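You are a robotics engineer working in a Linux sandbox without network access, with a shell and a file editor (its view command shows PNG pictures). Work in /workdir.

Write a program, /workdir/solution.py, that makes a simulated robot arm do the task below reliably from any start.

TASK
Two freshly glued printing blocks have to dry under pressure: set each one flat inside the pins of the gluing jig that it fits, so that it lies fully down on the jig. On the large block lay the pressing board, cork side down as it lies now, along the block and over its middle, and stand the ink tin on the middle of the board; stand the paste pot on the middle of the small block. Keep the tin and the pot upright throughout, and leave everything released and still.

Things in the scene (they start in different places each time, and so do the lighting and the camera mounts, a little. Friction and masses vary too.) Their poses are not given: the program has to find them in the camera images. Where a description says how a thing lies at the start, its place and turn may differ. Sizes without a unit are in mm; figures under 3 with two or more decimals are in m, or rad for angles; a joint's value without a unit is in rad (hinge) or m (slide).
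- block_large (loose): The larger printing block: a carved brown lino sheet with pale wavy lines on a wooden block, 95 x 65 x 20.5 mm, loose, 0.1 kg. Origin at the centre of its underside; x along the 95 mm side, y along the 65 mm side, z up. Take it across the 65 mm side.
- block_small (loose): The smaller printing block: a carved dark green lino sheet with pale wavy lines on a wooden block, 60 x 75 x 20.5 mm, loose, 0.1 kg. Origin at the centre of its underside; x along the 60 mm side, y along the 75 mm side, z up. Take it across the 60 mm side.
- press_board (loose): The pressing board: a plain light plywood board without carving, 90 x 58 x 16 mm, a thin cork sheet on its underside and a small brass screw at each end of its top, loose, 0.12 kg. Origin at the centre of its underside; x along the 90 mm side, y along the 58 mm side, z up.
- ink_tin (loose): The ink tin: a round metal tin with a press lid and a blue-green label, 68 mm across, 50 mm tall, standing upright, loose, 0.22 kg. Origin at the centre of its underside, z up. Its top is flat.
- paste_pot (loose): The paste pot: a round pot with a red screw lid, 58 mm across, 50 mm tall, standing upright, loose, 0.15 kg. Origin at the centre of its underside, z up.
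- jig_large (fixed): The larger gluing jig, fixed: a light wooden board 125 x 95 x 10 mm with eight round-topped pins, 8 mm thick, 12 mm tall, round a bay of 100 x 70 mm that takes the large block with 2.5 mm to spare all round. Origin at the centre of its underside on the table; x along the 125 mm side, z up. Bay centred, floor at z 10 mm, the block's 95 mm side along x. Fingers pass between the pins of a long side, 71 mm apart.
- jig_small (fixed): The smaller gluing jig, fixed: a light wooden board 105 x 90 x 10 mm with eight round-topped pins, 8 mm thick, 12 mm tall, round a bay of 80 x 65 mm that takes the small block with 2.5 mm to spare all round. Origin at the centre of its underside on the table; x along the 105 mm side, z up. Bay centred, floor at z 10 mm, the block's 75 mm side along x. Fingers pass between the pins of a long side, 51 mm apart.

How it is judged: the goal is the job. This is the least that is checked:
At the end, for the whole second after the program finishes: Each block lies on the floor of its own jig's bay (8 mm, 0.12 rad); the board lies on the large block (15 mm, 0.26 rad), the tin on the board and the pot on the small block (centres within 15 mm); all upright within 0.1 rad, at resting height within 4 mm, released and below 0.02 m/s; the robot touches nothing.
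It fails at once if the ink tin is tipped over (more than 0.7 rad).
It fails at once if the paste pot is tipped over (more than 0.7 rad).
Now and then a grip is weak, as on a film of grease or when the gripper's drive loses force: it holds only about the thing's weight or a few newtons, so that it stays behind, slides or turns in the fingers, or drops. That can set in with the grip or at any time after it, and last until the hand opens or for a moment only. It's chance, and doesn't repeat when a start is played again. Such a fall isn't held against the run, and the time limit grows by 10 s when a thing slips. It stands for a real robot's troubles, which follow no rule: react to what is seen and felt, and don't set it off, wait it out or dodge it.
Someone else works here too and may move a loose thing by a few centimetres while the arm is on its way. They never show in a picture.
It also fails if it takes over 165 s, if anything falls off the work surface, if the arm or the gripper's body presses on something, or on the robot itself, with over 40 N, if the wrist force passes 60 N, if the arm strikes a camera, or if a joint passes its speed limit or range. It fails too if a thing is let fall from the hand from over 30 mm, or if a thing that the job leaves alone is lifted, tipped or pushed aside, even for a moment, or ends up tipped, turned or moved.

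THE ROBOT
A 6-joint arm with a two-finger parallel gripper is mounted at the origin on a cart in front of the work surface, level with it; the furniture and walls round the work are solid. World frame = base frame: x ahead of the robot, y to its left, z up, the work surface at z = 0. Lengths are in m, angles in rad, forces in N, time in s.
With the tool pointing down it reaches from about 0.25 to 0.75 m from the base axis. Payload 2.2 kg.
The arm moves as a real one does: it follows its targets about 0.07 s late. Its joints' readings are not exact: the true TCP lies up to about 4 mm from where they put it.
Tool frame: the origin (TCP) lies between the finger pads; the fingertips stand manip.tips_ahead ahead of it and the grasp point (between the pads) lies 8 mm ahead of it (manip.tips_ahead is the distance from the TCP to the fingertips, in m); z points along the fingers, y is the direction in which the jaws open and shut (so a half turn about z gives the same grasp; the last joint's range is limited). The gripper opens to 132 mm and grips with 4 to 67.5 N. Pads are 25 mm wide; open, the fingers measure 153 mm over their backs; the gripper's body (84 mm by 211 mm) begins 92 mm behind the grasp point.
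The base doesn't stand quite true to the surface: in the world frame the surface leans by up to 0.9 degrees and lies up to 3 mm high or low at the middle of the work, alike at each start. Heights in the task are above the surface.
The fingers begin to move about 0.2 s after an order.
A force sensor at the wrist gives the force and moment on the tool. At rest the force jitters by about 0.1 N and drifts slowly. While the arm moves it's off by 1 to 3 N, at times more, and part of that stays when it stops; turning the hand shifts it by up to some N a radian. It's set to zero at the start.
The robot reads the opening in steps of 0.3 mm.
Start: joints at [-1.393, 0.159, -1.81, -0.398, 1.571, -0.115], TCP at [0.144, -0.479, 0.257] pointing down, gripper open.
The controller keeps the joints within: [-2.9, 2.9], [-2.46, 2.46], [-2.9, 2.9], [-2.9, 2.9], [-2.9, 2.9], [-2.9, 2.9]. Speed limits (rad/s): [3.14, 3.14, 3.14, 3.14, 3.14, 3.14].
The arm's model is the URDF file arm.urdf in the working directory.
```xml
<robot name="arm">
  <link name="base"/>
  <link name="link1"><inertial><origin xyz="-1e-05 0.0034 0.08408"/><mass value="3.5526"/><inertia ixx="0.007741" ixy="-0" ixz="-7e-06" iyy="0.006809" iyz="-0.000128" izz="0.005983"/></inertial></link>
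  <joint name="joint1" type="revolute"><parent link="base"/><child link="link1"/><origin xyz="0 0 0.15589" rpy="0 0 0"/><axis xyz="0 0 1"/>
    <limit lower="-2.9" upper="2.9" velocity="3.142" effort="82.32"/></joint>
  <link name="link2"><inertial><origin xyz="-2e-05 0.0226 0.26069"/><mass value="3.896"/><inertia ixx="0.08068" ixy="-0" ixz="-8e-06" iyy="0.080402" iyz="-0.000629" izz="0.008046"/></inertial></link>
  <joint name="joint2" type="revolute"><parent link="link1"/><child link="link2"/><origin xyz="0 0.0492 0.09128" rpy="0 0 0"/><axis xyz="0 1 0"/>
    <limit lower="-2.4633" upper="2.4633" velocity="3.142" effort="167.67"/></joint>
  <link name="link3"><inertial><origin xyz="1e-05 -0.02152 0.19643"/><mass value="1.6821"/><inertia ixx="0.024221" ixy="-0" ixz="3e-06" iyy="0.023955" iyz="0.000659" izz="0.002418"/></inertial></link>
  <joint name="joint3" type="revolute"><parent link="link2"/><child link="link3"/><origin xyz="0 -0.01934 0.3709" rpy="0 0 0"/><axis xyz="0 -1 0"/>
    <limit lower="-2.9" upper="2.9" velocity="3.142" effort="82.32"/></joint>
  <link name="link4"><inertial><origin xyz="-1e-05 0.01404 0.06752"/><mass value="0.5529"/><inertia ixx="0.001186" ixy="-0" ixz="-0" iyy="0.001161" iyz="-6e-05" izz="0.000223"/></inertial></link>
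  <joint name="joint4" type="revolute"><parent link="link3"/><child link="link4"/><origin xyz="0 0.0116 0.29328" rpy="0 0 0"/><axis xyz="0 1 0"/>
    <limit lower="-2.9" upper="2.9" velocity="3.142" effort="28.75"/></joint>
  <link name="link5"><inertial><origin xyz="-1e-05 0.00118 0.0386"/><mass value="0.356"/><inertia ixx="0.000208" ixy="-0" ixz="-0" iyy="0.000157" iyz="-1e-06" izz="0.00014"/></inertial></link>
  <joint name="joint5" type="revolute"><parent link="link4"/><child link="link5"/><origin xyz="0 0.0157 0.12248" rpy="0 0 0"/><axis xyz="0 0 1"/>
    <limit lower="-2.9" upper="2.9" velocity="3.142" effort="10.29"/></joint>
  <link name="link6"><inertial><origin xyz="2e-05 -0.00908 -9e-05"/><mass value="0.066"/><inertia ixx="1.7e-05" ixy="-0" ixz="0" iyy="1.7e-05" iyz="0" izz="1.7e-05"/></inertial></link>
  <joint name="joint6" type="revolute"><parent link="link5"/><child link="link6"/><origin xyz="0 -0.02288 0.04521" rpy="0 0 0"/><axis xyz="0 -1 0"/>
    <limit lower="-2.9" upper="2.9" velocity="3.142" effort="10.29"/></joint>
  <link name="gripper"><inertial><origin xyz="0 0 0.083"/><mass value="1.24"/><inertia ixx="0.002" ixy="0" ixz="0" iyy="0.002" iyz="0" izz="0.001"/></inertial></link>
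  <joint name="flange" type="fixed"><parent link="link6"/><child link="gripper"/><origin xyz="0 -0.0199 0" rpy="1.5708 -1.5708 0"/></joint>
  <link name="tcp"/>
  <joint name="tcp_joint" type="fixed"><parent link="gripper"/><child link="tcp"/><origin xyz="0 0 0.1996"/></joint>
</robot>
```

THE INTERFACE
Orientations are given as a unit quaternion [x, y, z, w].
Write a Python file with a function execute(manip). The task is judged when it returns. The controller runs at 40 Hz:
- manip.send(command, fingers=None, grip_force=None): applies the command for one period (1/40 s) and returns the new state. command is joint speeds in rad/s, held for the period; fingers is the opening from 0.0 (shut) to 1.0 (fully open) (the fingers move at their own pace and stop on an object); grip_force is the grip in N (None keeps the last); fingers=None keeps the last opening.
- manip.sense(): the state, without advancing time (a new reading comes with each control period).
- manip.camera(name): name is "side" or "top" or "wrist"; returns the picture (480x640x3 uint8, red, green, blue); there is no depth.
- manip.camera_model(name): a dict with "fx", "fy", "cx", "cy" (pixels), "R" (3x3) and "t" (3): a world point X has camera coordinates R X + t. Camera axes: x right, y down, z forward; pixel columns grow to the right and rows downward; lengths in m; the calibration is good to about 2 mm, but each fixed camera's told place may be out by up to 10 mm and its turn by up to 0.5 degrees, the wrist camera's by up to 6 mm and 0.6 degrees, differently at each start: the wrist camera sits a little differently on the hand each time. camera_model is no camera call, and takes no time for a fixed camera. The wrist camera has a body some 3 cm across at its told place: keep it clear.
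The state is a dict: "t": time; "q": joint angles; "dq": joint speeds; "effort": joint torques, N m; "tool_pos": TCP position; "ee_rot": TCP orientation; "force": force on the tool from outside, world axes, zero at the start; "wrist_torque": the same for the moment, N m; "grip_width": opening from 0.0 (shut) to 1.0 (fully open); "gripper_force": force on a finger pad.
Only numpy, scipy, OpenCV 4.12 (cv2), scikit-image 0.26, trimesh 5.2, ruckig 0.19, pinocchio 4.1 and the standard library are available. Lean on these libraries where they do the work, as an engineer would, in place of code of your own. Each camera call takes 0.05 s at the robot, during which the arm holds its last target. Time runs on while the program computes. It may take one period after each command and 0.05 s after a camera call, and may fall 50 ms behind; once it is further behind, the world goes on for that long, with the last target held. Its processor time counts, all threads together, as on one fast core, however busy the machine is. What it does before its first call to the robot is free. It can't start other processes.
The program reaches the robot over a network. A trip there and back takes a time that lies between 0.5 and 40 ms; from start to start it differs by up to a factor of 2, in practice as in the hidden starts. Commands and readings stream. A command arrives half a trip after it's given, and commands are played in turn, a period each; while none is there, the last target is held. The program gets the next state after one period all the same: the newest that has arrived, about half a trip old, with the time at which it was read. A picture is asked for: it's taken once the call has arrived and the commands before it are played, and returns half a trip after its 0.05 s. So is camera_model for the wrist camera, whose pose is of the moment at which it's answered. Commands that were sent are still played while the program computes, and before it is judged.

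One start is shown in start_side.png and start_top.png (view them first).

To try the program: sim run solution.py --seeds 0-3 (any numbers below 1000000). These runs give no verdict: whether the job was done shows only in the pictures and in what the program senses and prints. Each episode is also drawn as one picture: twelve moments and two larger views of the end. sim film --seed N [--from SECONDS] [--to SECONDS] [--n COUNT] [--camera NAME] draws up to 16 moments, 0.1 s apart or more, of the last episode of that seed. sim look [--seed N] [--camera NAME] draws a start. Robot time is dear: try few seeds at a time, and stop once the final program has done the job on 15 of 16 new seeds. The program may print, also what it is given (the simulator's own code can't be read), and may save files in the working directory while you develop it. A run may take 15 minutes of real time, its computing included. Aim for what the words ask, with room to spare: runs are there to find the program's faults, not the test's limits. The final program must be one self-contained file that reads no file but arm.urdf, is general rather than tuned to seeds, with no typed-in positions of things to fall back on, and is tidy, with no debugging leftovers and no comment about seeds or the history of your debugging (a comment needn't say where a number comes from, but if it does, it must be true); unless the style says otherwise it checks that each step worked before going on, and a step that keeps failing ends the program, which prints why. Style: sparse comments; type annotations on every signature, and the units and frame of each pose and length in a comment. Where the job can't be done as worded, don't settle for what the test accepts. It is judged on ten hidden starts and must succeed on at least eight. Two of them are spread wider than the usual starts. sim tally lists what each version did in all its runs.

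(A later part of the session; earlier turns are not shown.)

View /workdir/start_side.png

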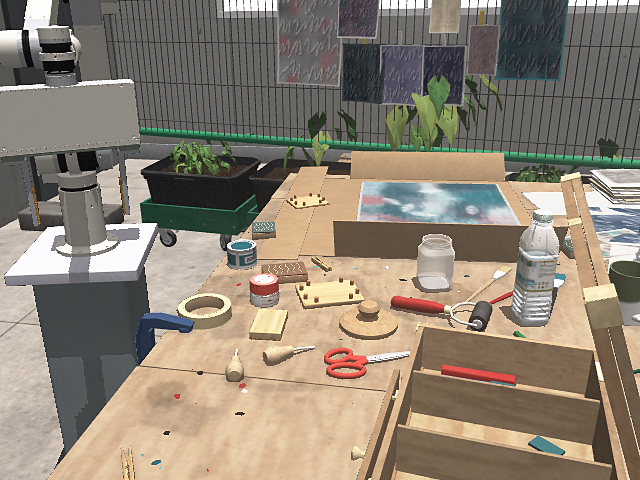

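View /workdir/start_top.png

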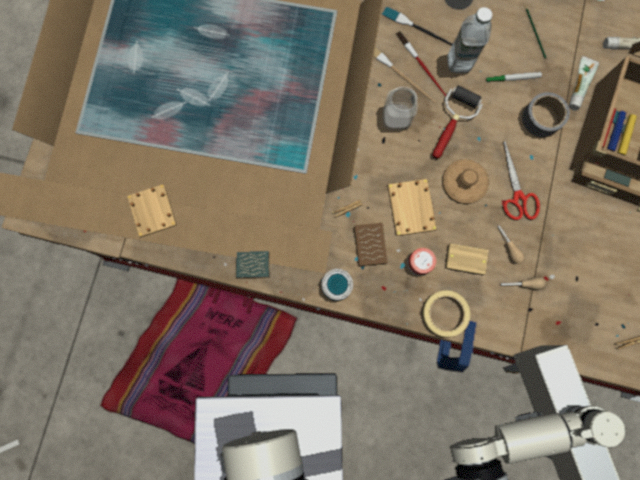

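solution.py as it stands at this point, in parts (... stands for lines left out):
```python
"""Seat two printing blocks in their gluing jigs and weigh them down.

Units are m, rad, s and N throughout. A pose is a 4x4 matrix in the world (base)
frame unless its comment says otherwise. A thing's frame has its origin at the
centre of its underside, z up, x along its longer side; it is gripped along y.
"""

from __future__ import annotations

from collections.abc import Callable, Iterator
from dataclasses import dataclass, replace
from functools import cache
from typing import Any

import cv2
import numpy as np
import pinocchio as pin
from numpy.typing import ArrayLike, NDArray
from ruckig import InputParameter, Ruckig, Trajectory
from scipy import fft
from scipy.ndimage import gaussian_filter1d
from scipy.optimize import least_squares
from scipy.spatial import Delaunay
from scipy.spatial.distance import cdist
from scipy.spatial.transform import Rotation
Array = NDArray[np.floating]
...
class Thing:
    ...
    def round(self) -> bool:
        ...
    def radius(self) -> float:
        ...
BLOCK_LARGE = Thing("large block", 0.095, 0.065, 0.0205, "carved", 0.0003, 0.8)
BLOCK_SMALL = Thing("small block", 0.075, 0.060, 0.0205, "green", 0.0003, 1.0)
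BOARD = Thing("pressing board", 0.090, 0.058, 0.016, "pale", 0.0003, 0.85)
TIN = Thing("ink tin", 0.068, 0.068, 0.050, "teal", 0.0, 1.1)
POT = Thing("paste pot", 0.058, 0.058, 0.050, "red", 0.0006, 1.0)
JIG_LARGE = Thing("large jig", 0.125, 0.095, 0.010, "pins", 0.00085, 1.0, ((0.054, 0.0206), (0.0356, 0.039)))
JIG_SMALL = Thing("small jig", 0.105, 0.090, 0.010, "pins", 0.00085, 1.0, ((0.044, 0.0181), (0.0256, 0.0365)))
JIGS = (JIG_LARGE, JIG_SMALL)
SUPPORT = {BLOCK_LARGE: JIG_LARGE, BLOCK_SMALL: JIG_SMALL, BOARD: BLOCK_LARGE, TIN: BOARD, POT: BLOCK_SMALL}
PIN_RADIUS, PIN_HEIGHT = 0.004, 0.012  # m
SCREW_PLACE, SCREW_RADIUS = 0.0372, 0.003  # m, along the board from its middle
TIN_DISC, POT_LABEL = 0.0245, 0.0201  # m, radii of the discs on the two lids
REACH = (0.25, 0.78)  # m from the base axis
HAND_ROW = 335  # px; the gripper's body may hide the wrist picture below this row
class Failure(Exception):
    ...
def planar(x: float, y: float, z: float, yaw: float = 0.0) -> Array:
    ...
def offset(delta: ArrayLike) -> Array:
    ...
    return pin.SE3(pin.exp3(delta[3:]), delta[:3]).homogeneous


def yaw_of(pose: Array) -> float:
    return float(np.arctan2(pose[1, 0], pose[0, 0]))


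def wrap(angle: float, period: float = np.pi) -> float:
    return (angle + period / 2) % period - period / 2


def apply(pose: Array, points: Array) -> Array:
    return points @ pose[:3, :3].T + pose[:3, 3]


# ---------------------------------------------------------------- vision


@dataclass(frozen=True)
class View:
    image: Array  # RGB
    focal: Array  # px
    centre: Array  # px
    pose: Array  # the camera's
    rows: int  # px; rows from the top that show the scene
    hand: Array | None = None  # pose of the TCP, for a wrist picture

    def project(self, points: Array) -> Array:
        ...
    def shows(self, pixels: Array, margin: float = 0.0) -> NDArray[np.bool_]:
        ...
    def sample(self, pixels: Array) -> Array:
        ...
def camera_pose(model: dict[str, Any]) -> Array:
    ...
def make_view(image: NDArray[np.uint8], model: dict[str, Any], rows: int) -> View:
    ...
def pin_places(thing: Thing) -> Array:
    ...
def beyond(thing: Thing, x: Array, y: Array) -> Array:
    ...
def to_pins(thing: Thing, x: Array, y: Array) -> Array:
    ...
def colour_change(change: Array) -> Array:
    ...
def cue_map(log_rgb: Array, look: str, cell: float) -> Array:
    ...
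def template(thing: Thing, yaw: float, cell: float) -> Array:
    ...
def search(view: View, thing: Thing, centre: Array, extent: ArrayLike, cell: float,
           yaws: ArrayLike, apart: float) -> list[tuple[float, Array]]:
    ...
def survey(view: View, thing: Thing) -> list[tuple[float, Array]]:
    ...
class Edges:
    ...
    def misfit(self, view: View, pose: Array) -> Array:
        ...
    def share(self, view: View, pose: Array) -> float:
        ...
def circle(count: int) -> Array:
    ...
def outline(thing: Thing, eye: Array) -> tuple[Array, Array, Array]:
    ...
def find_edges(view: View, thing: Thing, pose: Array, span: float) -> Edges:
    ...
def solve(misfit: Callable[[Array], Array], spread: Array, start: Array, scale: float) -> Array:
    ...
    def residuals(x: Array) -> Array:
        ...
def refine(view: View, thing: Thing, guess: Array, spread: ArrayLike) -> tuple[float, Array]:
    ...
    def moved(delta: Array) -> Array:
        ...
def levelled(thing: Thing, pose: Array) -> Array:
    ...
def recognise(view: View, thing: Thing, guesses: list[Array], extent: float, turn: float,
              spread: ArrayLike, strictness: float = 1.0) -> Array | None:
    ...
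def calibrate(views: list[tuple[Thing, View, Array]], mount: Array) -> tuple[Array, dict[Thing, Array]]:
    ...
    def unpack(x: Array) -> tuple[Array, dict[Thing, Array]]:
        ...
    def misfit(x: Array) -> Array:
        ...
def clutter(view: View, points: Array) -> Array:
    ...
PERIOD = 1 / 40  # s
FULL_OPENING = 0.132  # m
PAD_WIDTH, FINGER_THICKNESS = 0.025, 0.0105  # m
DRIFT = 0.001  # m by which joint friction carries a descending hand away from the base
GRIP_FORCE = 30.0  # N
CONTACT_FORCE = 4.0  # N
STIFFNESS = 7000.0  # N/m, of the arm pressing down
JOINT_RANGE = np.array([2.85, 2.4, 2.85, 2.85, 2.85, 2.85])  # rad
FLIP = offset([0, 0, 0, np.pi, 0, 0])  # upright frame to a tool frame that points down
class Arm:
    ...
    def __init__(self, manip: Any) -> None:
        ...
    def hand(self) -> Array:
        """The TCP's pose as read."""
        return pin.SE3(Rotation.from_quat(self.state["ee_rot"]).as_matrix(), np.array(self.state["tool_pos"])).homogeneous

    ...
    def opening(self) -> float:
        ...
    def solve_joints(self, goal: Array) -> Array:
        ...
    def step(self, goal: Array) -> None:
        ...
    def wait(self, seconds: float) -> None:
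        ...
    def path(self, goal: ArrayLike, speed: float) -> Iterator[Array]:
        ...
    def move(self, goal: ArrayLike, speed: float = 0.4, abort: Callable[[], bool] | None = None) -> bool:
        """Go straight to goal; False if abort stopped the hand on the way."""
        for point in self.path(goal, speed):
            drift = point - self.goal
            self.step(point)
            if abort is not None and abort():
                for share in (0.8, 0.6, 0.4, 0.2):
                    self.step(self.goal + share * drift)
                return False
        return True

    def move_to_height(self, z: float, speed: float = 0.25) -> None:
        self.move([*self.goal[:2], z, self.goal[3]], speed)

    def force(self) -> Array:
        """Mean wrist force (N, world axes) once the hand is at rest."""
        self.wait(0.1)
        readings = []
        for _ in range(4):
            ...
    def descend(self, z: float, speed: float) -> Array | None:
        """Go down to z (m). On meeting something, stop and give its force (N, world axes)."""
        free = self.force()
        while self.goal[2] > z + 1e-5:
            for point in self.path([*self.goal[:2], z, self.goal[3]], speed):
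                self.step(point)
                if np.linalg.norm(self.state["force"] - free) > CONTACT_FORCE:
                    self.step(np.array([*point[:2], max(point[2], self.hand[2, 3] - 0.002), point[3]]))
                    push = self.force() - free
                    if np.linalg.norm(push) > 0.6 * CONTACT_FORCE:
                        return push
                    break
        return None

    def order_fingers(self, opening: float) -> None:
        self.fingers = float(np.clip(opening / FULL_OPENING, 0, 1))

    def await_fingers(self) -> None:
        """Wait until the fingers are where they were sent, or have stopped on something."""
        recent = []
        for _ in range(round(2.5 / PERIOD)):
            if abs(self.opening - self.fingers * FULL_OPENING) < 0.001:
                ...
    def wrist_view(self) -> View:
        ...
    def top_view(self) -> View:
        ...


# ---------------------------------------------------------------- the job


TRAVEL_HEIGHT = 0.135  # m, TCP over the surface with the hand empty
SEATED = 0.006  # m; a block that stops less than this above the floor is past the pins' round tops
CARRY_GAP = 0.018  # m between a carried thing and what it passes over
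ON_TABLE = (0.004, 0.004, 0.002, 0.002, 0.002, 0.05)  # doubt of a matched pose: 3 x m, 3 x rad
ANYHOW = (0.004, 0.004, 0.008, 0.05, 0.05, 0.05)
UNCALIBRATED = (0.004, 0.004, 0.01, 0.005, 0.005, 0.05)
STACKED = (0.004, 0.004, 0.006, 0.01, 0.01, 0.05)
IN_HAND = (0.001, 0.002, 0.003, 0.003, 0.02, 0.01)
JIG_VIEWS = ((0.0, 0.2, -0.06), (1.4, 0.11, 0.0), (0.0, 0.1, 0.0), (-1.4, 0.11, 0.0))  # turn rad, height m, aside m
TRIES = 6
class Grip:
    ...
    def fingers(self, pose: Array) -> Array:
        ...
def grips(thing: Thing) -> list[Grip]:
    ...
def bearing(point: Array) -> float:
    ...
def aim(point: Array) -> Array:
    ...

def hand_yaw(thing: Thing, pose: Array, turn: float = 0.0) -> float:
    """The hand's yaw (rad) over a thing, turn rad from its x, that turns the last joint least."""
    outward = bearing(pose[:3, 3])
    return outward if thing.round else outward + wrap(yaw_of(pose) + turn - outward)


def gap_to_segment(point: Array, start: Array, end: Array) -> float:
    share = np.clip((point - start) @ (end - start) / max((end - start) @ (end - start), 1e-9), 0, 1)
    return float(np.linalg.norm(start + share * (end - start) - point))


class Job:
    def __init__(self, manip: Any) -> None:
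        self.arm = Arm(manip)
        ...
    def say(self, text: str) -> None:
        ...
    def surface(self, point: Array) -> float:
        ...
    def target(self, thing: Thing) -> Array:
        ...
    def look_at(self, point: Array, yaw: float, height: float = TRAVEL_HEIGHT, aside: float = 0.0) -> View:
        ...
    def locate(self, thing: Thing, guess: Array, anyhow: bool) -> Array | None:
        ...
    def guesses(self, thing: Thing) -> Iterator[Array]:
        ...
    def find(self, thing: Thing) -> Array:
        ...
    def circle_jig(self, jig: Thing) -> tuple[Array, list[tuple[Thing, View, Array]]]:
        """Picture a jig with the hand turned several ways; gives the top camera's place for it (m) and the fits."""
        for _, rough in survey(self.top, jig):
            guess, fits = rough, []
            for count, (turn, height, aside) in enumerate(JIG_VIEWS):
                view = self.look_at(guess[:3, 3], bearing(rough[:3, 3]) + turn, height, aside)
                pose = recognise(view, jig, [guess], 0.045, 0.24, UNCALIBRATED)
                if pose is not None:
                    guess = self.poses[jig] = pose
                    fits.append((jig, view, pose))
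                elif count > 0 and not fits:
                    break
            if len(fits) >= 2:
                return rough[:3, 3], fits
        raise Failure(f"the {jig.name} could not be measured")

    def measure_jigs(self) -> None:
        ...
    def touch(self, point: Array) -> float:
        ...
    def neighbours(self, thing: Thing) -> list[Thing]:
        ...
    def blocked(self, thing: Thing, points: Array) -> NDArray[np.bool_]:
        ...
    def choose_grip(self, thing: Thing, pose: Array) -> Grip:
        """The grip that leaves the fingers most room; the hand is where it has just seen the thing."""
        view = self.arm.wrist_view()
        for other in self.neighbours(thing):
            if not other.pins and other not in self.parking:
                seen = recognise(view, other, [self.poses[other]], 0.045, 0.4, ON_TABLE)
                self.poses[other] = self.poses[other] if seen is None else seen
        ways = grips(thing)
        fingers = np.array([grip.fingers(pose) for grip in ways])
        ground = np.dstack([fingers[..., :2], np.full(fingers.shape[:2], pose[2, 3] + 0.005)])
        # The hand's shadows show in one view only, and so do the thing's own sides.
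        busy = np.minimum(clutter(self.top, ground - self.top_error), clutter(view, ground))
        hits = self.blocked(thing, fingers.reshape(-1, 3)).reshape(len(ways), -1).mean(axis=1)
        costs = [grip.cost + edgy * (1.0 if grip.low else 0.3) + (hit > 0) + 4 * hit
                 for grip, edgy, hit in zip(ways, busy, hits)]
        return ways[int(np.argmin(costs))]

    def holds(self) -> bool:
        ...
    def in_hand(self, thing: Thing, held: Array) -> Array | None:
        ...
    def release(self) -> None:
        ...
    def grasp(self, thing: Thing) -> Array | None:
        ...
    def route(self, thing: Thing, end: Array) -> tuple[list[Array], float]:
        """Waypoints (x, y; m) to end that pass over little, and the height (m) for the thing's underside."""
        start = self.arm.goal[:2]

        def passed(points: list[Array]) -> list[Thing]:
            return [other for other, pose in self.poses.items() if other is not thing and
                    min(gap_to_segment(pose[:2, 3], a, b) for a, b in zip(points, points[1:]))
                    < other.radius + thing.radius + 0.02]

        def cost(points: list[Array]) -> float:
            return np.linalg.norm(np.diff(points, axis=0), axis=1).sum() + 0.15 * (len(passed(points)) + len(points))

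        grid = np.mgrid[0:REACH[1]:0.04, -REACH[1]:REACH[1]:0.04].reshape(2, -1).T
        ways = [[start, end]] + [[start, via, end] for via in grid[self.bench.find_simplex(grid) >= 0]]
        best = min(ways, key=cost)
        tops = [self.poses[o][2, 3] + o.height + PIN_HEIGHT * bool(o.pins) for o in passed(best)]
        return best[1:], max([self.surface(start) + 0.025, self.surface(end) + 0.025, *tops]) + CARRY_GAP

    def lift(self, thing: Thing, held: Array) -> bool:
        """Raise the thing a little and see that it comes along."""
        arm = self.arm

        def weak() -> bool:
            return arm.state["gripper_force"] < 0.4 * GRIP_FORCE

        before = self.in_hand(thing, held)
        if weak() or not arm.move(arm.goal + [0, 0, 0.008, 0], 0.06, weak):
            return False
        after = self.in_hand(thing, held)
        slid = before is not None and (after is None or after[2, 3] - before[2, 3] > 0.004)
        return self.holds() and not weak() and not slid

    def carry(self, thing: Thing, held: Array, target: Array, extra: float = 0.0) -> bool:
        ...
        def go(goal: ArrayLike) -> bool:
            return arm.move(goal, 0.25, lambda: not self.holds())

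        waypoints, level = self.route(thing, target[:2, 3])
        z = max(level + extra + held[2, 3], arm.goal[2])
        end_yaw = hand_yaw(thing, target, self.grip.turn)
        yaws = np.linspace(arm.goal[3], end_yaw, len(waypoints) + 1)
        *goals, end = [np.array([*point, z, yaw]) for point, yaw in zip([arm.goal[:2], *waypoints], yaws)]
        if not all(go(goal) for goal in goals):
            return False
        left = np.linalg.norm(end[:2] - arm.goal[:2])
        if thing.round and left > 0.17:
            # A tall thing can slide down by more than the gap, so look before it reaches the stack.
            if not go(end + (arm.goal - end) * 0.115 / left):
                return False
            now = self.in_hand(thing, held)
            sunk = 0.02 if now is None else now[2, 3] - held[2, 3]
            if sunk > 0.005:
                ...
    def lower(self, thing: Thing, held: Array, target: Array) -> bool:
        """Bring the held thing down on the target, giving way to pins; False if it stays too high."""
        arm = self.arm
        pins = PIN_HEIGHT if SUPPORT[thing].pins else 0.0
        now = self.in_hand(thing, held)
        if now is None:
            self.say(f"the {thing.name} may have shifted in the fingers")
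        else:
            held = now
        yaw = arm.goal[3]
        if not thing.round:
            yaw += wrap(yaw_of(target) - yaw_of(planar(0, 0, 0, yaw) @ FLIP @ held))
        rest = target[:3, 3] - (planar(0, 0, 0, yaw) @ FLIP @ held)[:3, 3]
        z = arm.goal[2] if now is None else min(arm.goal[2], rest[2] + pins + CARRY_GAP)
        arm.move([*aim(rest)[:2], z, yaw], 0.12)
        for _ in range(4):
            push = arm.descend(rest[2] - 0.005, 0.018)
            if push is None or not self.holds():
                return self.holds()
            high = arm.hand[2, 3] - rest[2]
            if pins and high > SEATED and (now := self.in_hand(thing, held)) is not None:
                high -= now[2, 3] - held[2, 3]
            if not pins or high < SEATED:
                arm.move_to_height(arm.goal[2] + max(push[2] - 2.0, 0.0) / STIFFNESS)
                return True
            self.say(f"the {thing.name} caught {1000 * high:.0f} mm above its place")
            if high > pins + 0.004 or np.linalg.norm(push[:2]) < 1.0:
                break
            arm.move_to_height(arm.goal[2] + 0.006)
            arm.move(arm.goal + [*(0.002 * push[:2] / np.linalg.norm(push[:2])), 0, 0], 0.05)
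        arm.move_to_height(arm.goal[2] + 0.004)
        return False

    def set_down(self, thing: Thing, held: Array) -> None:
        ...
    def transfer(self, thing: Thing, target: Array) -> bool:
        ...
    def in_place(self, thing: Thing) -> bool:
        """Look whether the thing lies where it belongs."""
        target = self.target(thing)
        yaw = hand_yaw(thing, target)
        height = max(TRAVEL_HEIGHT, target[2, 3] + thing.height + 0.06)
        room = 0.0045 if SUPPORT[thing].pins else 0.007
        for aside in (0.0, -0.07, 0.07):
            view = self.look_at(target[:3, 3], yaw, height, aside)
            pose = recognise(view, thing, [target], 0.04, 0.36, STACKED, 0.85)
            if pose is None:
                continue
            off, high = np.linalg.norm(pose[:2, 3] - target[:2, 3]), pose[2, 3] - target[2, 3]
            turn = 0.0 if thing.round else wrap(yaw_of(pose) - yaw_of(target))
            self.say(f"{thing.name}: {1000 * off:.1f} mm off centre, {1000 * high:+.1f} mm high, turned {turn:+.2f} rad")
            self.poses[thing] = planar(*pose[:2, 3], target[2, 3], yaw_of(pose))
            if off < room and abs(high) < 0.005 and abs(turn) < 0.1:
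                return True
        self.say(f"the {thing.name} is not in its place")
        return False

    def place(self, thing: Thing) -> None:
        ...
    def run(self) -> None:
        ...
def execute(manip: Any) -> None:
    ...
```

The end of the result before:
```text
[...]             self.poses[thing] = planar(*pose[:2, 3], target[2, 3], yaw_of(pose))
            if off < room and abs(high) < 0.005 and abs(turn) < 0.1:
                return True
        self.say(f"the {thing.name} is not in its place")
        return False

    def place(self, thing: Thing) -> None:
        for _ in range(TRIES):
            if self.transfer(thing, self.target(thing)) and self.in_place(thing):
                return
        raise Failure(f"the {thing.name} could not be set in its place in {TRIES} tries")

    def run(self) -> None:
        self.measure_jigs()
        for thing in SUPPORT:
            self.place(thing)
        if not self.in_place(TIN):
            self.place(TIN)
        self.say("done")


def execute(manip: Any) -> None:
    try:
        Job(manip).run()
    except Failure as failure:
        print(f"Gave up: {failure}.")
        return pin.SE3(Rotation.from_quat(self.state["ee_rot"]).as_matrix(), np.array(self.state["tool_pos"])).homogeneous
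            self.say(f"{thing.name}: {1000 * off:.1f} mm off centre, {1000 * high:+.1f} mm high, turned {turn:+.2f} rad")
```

```bash
cd /workdir; python - <<'E'
exec(open('ed.py').read())
between("Units are m, rad","\n\nfrom __future__",'''Units are m, rad, s and N throughout. Points and poses (4x4 matrices) are in the world
(base) frame unless a comment says otherwise; `held` is always the gripped thing's pose
in the TCP frame. A thing's frame has its origin at the centre of its underside, z up,
x along its longer side.
"""''')
rep("    image: Array  # RGB\n","    image: Array  # RGB, raised a little so that its logarithm is finite\n")
rep('''def wrap(angle: float, period: float = np.pi) -> float:
    return (angle + period / 2) % period - period / 2''','''def wrap(angle: Any) -> Any:
    """The same direction (rad) up to half turns, within a quarter turn of zero."""
    return (angle + np.pi / 2) % np.pi - np.pi / 2''')
rep('''        return pin.SE3(Rotation.from_quat(self.state["ee_rot"]).as_matrix(), np.array(self.state["tool_pos"])).homogeneous''','''        rotation = Rotation.from_quat(self.state["ee_rot"]).as_matrix()
        return pin.SE3(rotation, np.array(self.state["tool_pos"], float)).homogeneous''')
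rep('''{1000 * off:.1f} mm off centre, {1000 * high:+.1f} mm high, turned {turn:+.2f} rad''','''{1e3 * off:.1f} mm off centre, {1e3 * high:+.1f} mm high, turned {turn:+.2f} rad''')
rep("{1000 * high:.0f}","{1e3 * high:.0f}")
rep("        free = self.force()\n        while","        free, last_stop = self.force(), np.inf\n        while")
rep('''                    if np.linalg.norm(push) > 0.6 * CONTACT_FORCE:
                        return push
''','''                    if np.linalg.norm(push) > 0.6 * CONTACT_FORCE or last_stop - self.hand[2, 3] < 0.001:
                        return push
                    last_stop = self.hand[2, 3]
''')
rep('''                    guess = self.poses[jig] = pose
                    fits.append((jig, view, pose))
''','''                    yaw = yaw_of(guess) + wrap(yaw_of(pose) - yaw_of(guess))
                    guess = self.poses[jig] = planar(*pose[:3, 3], yaw)
                    fits.append((jig, view, guess))
''')
rep("before is not None and (after is None or after[2, 3] - before[2, 3] > 0.004)","before is not None and after is not None and after[2, 3] - before[2, 3] > 0.004")
rep('''            return np.linalg.norm(np.diff(points, axis=0), axis=1).sum() + 0.15 * (len(passed(points)) + len(points))''','''            length = np.linalg.norm(np.diff(points, axis=0), axis=1).sum()
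            return length + 0.1 * len(points) + 0.3 * len(passed(points))''')
rep("thing.radius + 0.02]","thing.radius + 0.025]")
rep("max([self.surface(start) + 0.025, self.surface(end) + 0.025, *tops])","max([self.surface(start) + CLUTTER_HEIGHT, self.surface(end) + CLUTTER_HEIGHT, *tops])")
rep("CARRY_GAP = ","CLUTTER_HEIGHT = 0.03  # m allowed for odds and ends on the bench\nCARRY_GAP = ")
rep('''        now = self.in_hand(thing, held)
        if now is None:
            self.say(f"the {thing.name} may''','''        deepest = target[2, 3] + held[2, 3] - 0.005
        now = self.in_hand(thing, held)
        if now is None:
            self.say(f"the {thing.name} may''')
rep("arm.descend(rest[2] - 0.005, 0.018)","arm.descend(deepest, 0.018)")
rep('''    def gap_to''' if False else '''def gap_to_segment(point: Array, start: Array, end: Array) -> float:
''','''def gap_to_segment(point: Array, start: Array, end: Array) -> float:
    """Distance (m) from a point to a line segment."""
''')
rep('''    def move_to_height(self, z: float, speed: float = 0.25) -> None:
''','''    def move_to_height(self, z: float, speed: float = 0.25) -> None:
        """Go straight up or down to z (m) at speed (m/s)."""
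''')
rep('''    def order_fingers(self, opening: float) -> None:
''','''    def order_fingers(self, opening: float) -> None:
        """Set the gap (m) between the pads that the next commands ask for."""
''')
rep('"""Go straight to goal; False','"""Go straight to goal at speed (m/s); False')
rep('"""The grip that leaves the fingers most room; the hand','"""The grip that leaves the fingers most room; the hand')
save()
E
awk 'length>120' solution.py; md5sum solution.py; sim run solution.py --seeds 100-107
```

```text
        return best[1:], max([self.surface(start) + CLUTTER_HEIGHT, self.surface(end) + CLUTTER_HEIGHT, *tops]) + CARRY_GAP
549ba4a2b94f27251fa8ca81333b6e06  solution.py
seed 100: ran (110.33 s, 2.23 s of it while the program computed)
  peaks (forces smoothed over 0.04 s; joint_speed as a share of its limit): {'wrist_N': 21.56, 'joint_speed': 0.56}
  printed:
      18.5 s  jigs measured
      28.0 s  the large block slipped
      45.4 s  large block: 2.0 mm off centre, -0.8 mm high, turned -0.01 rad
      61.8 s  small block: 0.5 mm off centre, +0.7 mm high, turned -0.00 rad
      77.0 s  pressing board: 1.7 mm off centre, -1.2 mm high, turned -0.00 rad
      92.2 s  ink tin: 1.4 mm off centre, -1.0 mm high, turned +0.00 rad
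     107.0 s  paste pot: 1.5 mm off centre, -0.1 mm high, turned +0.00 rad
     109.0 s  ink tin: 0.8 mm off centre, -0.8 mm high, turned +0.00 rad
     109.0 s  done
seed 101: ran (98.51 s, 1.72 s of it while the program computed)
  peaks (forces smoothed over 0.04 s; joint_speed as a share of its limit): {'wrist_N': 23.41, 'joint_speed': 0.57}
  printed:
      18.7 s  jigs measured
      33.4 s  large block: 2.4 mm off centre, +2.1 mm high, turned +0.00 rad
      48.8 s  small block: 1.7 mm off centre, -1.0 mm high, turned +0.00 rad
      64.0 s  pressing board: 1.6 mm off centre, +0.1 mm high, turned +0.00 rad
      80.7 s  ink tin: 0.7 mm off centre, +0.7 mm high, turned +0.00 rad
      95.0 s  paste pot: 2.1 mm off centre, -1.6 mm high, turned +0.00 rad
      97.2 s  ink tin: 1.2 mm off centre, +0.7 mm high, turned +0.00 rad
      97.2 s  done
seed 102: ran (106.53 s, 1.44 s of it while the program computed)
  peaks (forces smoothed over 0.04 s; joint_speed as a share of its limit): {'wrist_N': 27.18, 'joint_speed': 0.56}; upsets: ['block_large was moved 26 mm at 9.2 s']
  printed:
      18.5 s  jigs measured
      35.1 s  large block: 1.3 mm off centre, -2.9 mm high, turned -0.00 rad
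      50.5 s  small block: 1.4 mm off centre, -0.7 mm high, turned +0.00 rad
      64.9 s  pressing board: 1.3 mm off centre, -1.8 mm high, turned -0.00 rad
      71.8 s  the ink tin slipped
      88.1 s  ink tin: 1.9 mm off centre, -2.3 mm high, turned +0.00 rad
     103.3 s  paste pot: 1.3 mm off centre, -0.4 mm high, turned +0.00 rad
     105.2 s  ink tin: 1.4 mm off centre, -2.1 mm high, turned +0.00 rad
     105.2 s  done
seed 103: ran (96.64 s, 1.62 s of it while the program computed)
  peaks (forces smoothed over 0.04 s; joint_speed as a share of its limit): {'wrist_N': 23.2, 'joint_speed': 0.56}; upsets: ['block_large was moved 18 mm at 5.2 s']
  printed:
      18.1 s  jigs measured
      34.8 s  large block: 1.1 mm off centre, -0.4 mm high, turned +0.00 rad
      49.7 s  small block: 1.5 mm off centre, -0.8 mm high, turned -0.00 rad
      65.2 s  pressing board: 1.4 mm off centre, -1.2 mm high, turned -0.00 rad
      79.0 s  ink tin: 0.9 mm off centre, -0.4 mm high, turned +0.00 rad
      93.3 s  paste pot: 1.8 mm off centre, -1.6 mm high, turned +0.00 rad
      95.3 s  ink tin: 1.1 mm off centre, -0.4 mm high, turned +0.00 rad
      95.3 s  done
seed 104: ran (99.41 s, 1.36 s of it while the program computed)
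  peaks (forces smoothed over 0.04 s; joint_speed as a share of its limit): {'wrist_N': 23.07, 'joint_speed': 0.57}
  printed:
      18.0 s  jigs measured
      32.8 s  large block: 1.0 mm off centre, -1.2 mm high, turned +0.00 rad
      48.2 s  small block: 0.8 mm off centre, +0.8 mm high, turned +0.00 rad
      63.3 s  pressing board: 13.5 mm off centre, -3.5 mm high, turned -0.00 rad
      64.3 s  pressing board: 1.6 mm off centre, -3.5 mm high, turned -0.00 rad
      79.4 s  ink tin: 1.1 mm off centre, -1.8 mm high, turned +0.00 rad
      95.9 s  paste pot: 1.5 mm off centre, +0.7 mm high, turned +0.00 rad
      98.1 s  ink tin: 1.2 mm off centre, -1.6 mm high, turned +0.00 rad
      98.1 s  done
seed 105: ran (96.31 s, 1.35 s of it while the program computed)
  peaks (forces smoothed over 0.04 s; joint_speed as a share of its limit): {'wrist_N': 23.98, 'joint_speed': 0.57}; upsets: ['block_large was moved 29 mm at 5.2 s']
  printed:
      18.2 s  jigs measured
      35.0 s  large block: 1.7 mm off centre, -0.7 mm high, turned -0.00 rad
      51.5 s  small block: 2.3 mm off centre, +0.2 mm high, turned +0.00 rad
      65.2 s  pressing board: 1.4 mm off centre, -1.6 mm high, turned -0.00 rad
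      78.6 s  ink tin: 1.3 mm off centre, -2.1 mm high, turned +0.00 rad
      92.9 s  paste pot: 2.0 mm off centre, -0.3 mm high, turned +0.00 rad
      95.0 s  ink tin: 1.3 mm off centre, -1.8 mm high, turned +0.00 rad
      95.0 s  done
seed 106: ran (96.57 s, 1.53 s of it while the program computed)
  peaks (forces smoothed over 0.04 s; joint_speed as a share of its limit): {'wrist_N': 22.58, 'joint_speed': 0.56}
  printed:
      18.1 s  jigs measured
      32.6 s  large block: 1.5 mm off centre, +1.0 mm high, turned -0.00 rad
      46.9 s  small block: 1.1 mm off centre, -1.9 mm high, turned -0.01 rad
      64.1 s  pressing board: 1.1 mm off centre, -0.2 mm high, turned -0.00 rad
      79.9 s  ink tin: 0.6 mm off centre, -0.2 mm high, turned +0.00 rad
      93.2 s  paste pot: 1.5 mm off centre, -2.2 mm high, turned +0.00 rad
      95.3 s  ink tin: 0.9 mm off centre, -0.1 mm high, turned +0.00 rad
      95.3 s  done
seed 107: ran (94.09 s, 1.37 s of it while the program computed)
  peaks (forces smoothed over 0.04 s; joint_speed as a share of its limit): {'wrist_N': 23.96, 'joint_speed': 0.56}
  printed:
      18.1 s  jigs measured
      33.6 s  large block: 1.5 mm off centre, -0.6 mm high, turned +0.00 rad
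      50.1 s  small block: 1.6 mm off centre, -0.7 mm high, turned -0.00 rad
      63.3 s  pressing board: 0.5 mm off centre, -1.8 mm high, turned +0.00 rad
      77.3 s  ink tin: 0.9 mm off centre, -1.8 mm high, turned +0.00 rad
      90.7 s  paste pot: 1.8 mm off centre, -1.3 mm high, turned +0.00 rad
      92.8 s  ink tin: 0.8 mm off centre, -1.7 mm high, turned +0.00 rad
      92.8 s  done
seed 100 drawn, picture: /workdir/pics/film_26_100.png
seed 101 drawn, picture: /workdir/pics/film_26_101.png
seed 102 drawn, picture: /workdir/pics/film_26_102.png
seed 103 drawn, picture: /workdir/pics/film_26_103.png
seed 104 drawn, picture: /workdir/pics/film_26_104.png
seed 105 drawn, picture: /workdir/pics/film_26_105.png
seed 106 drawn, picture: /workdir/pics/film_26_106.png
seed 107 drawn, picture: /workdir/pics/film_26_107.png
8 run
```

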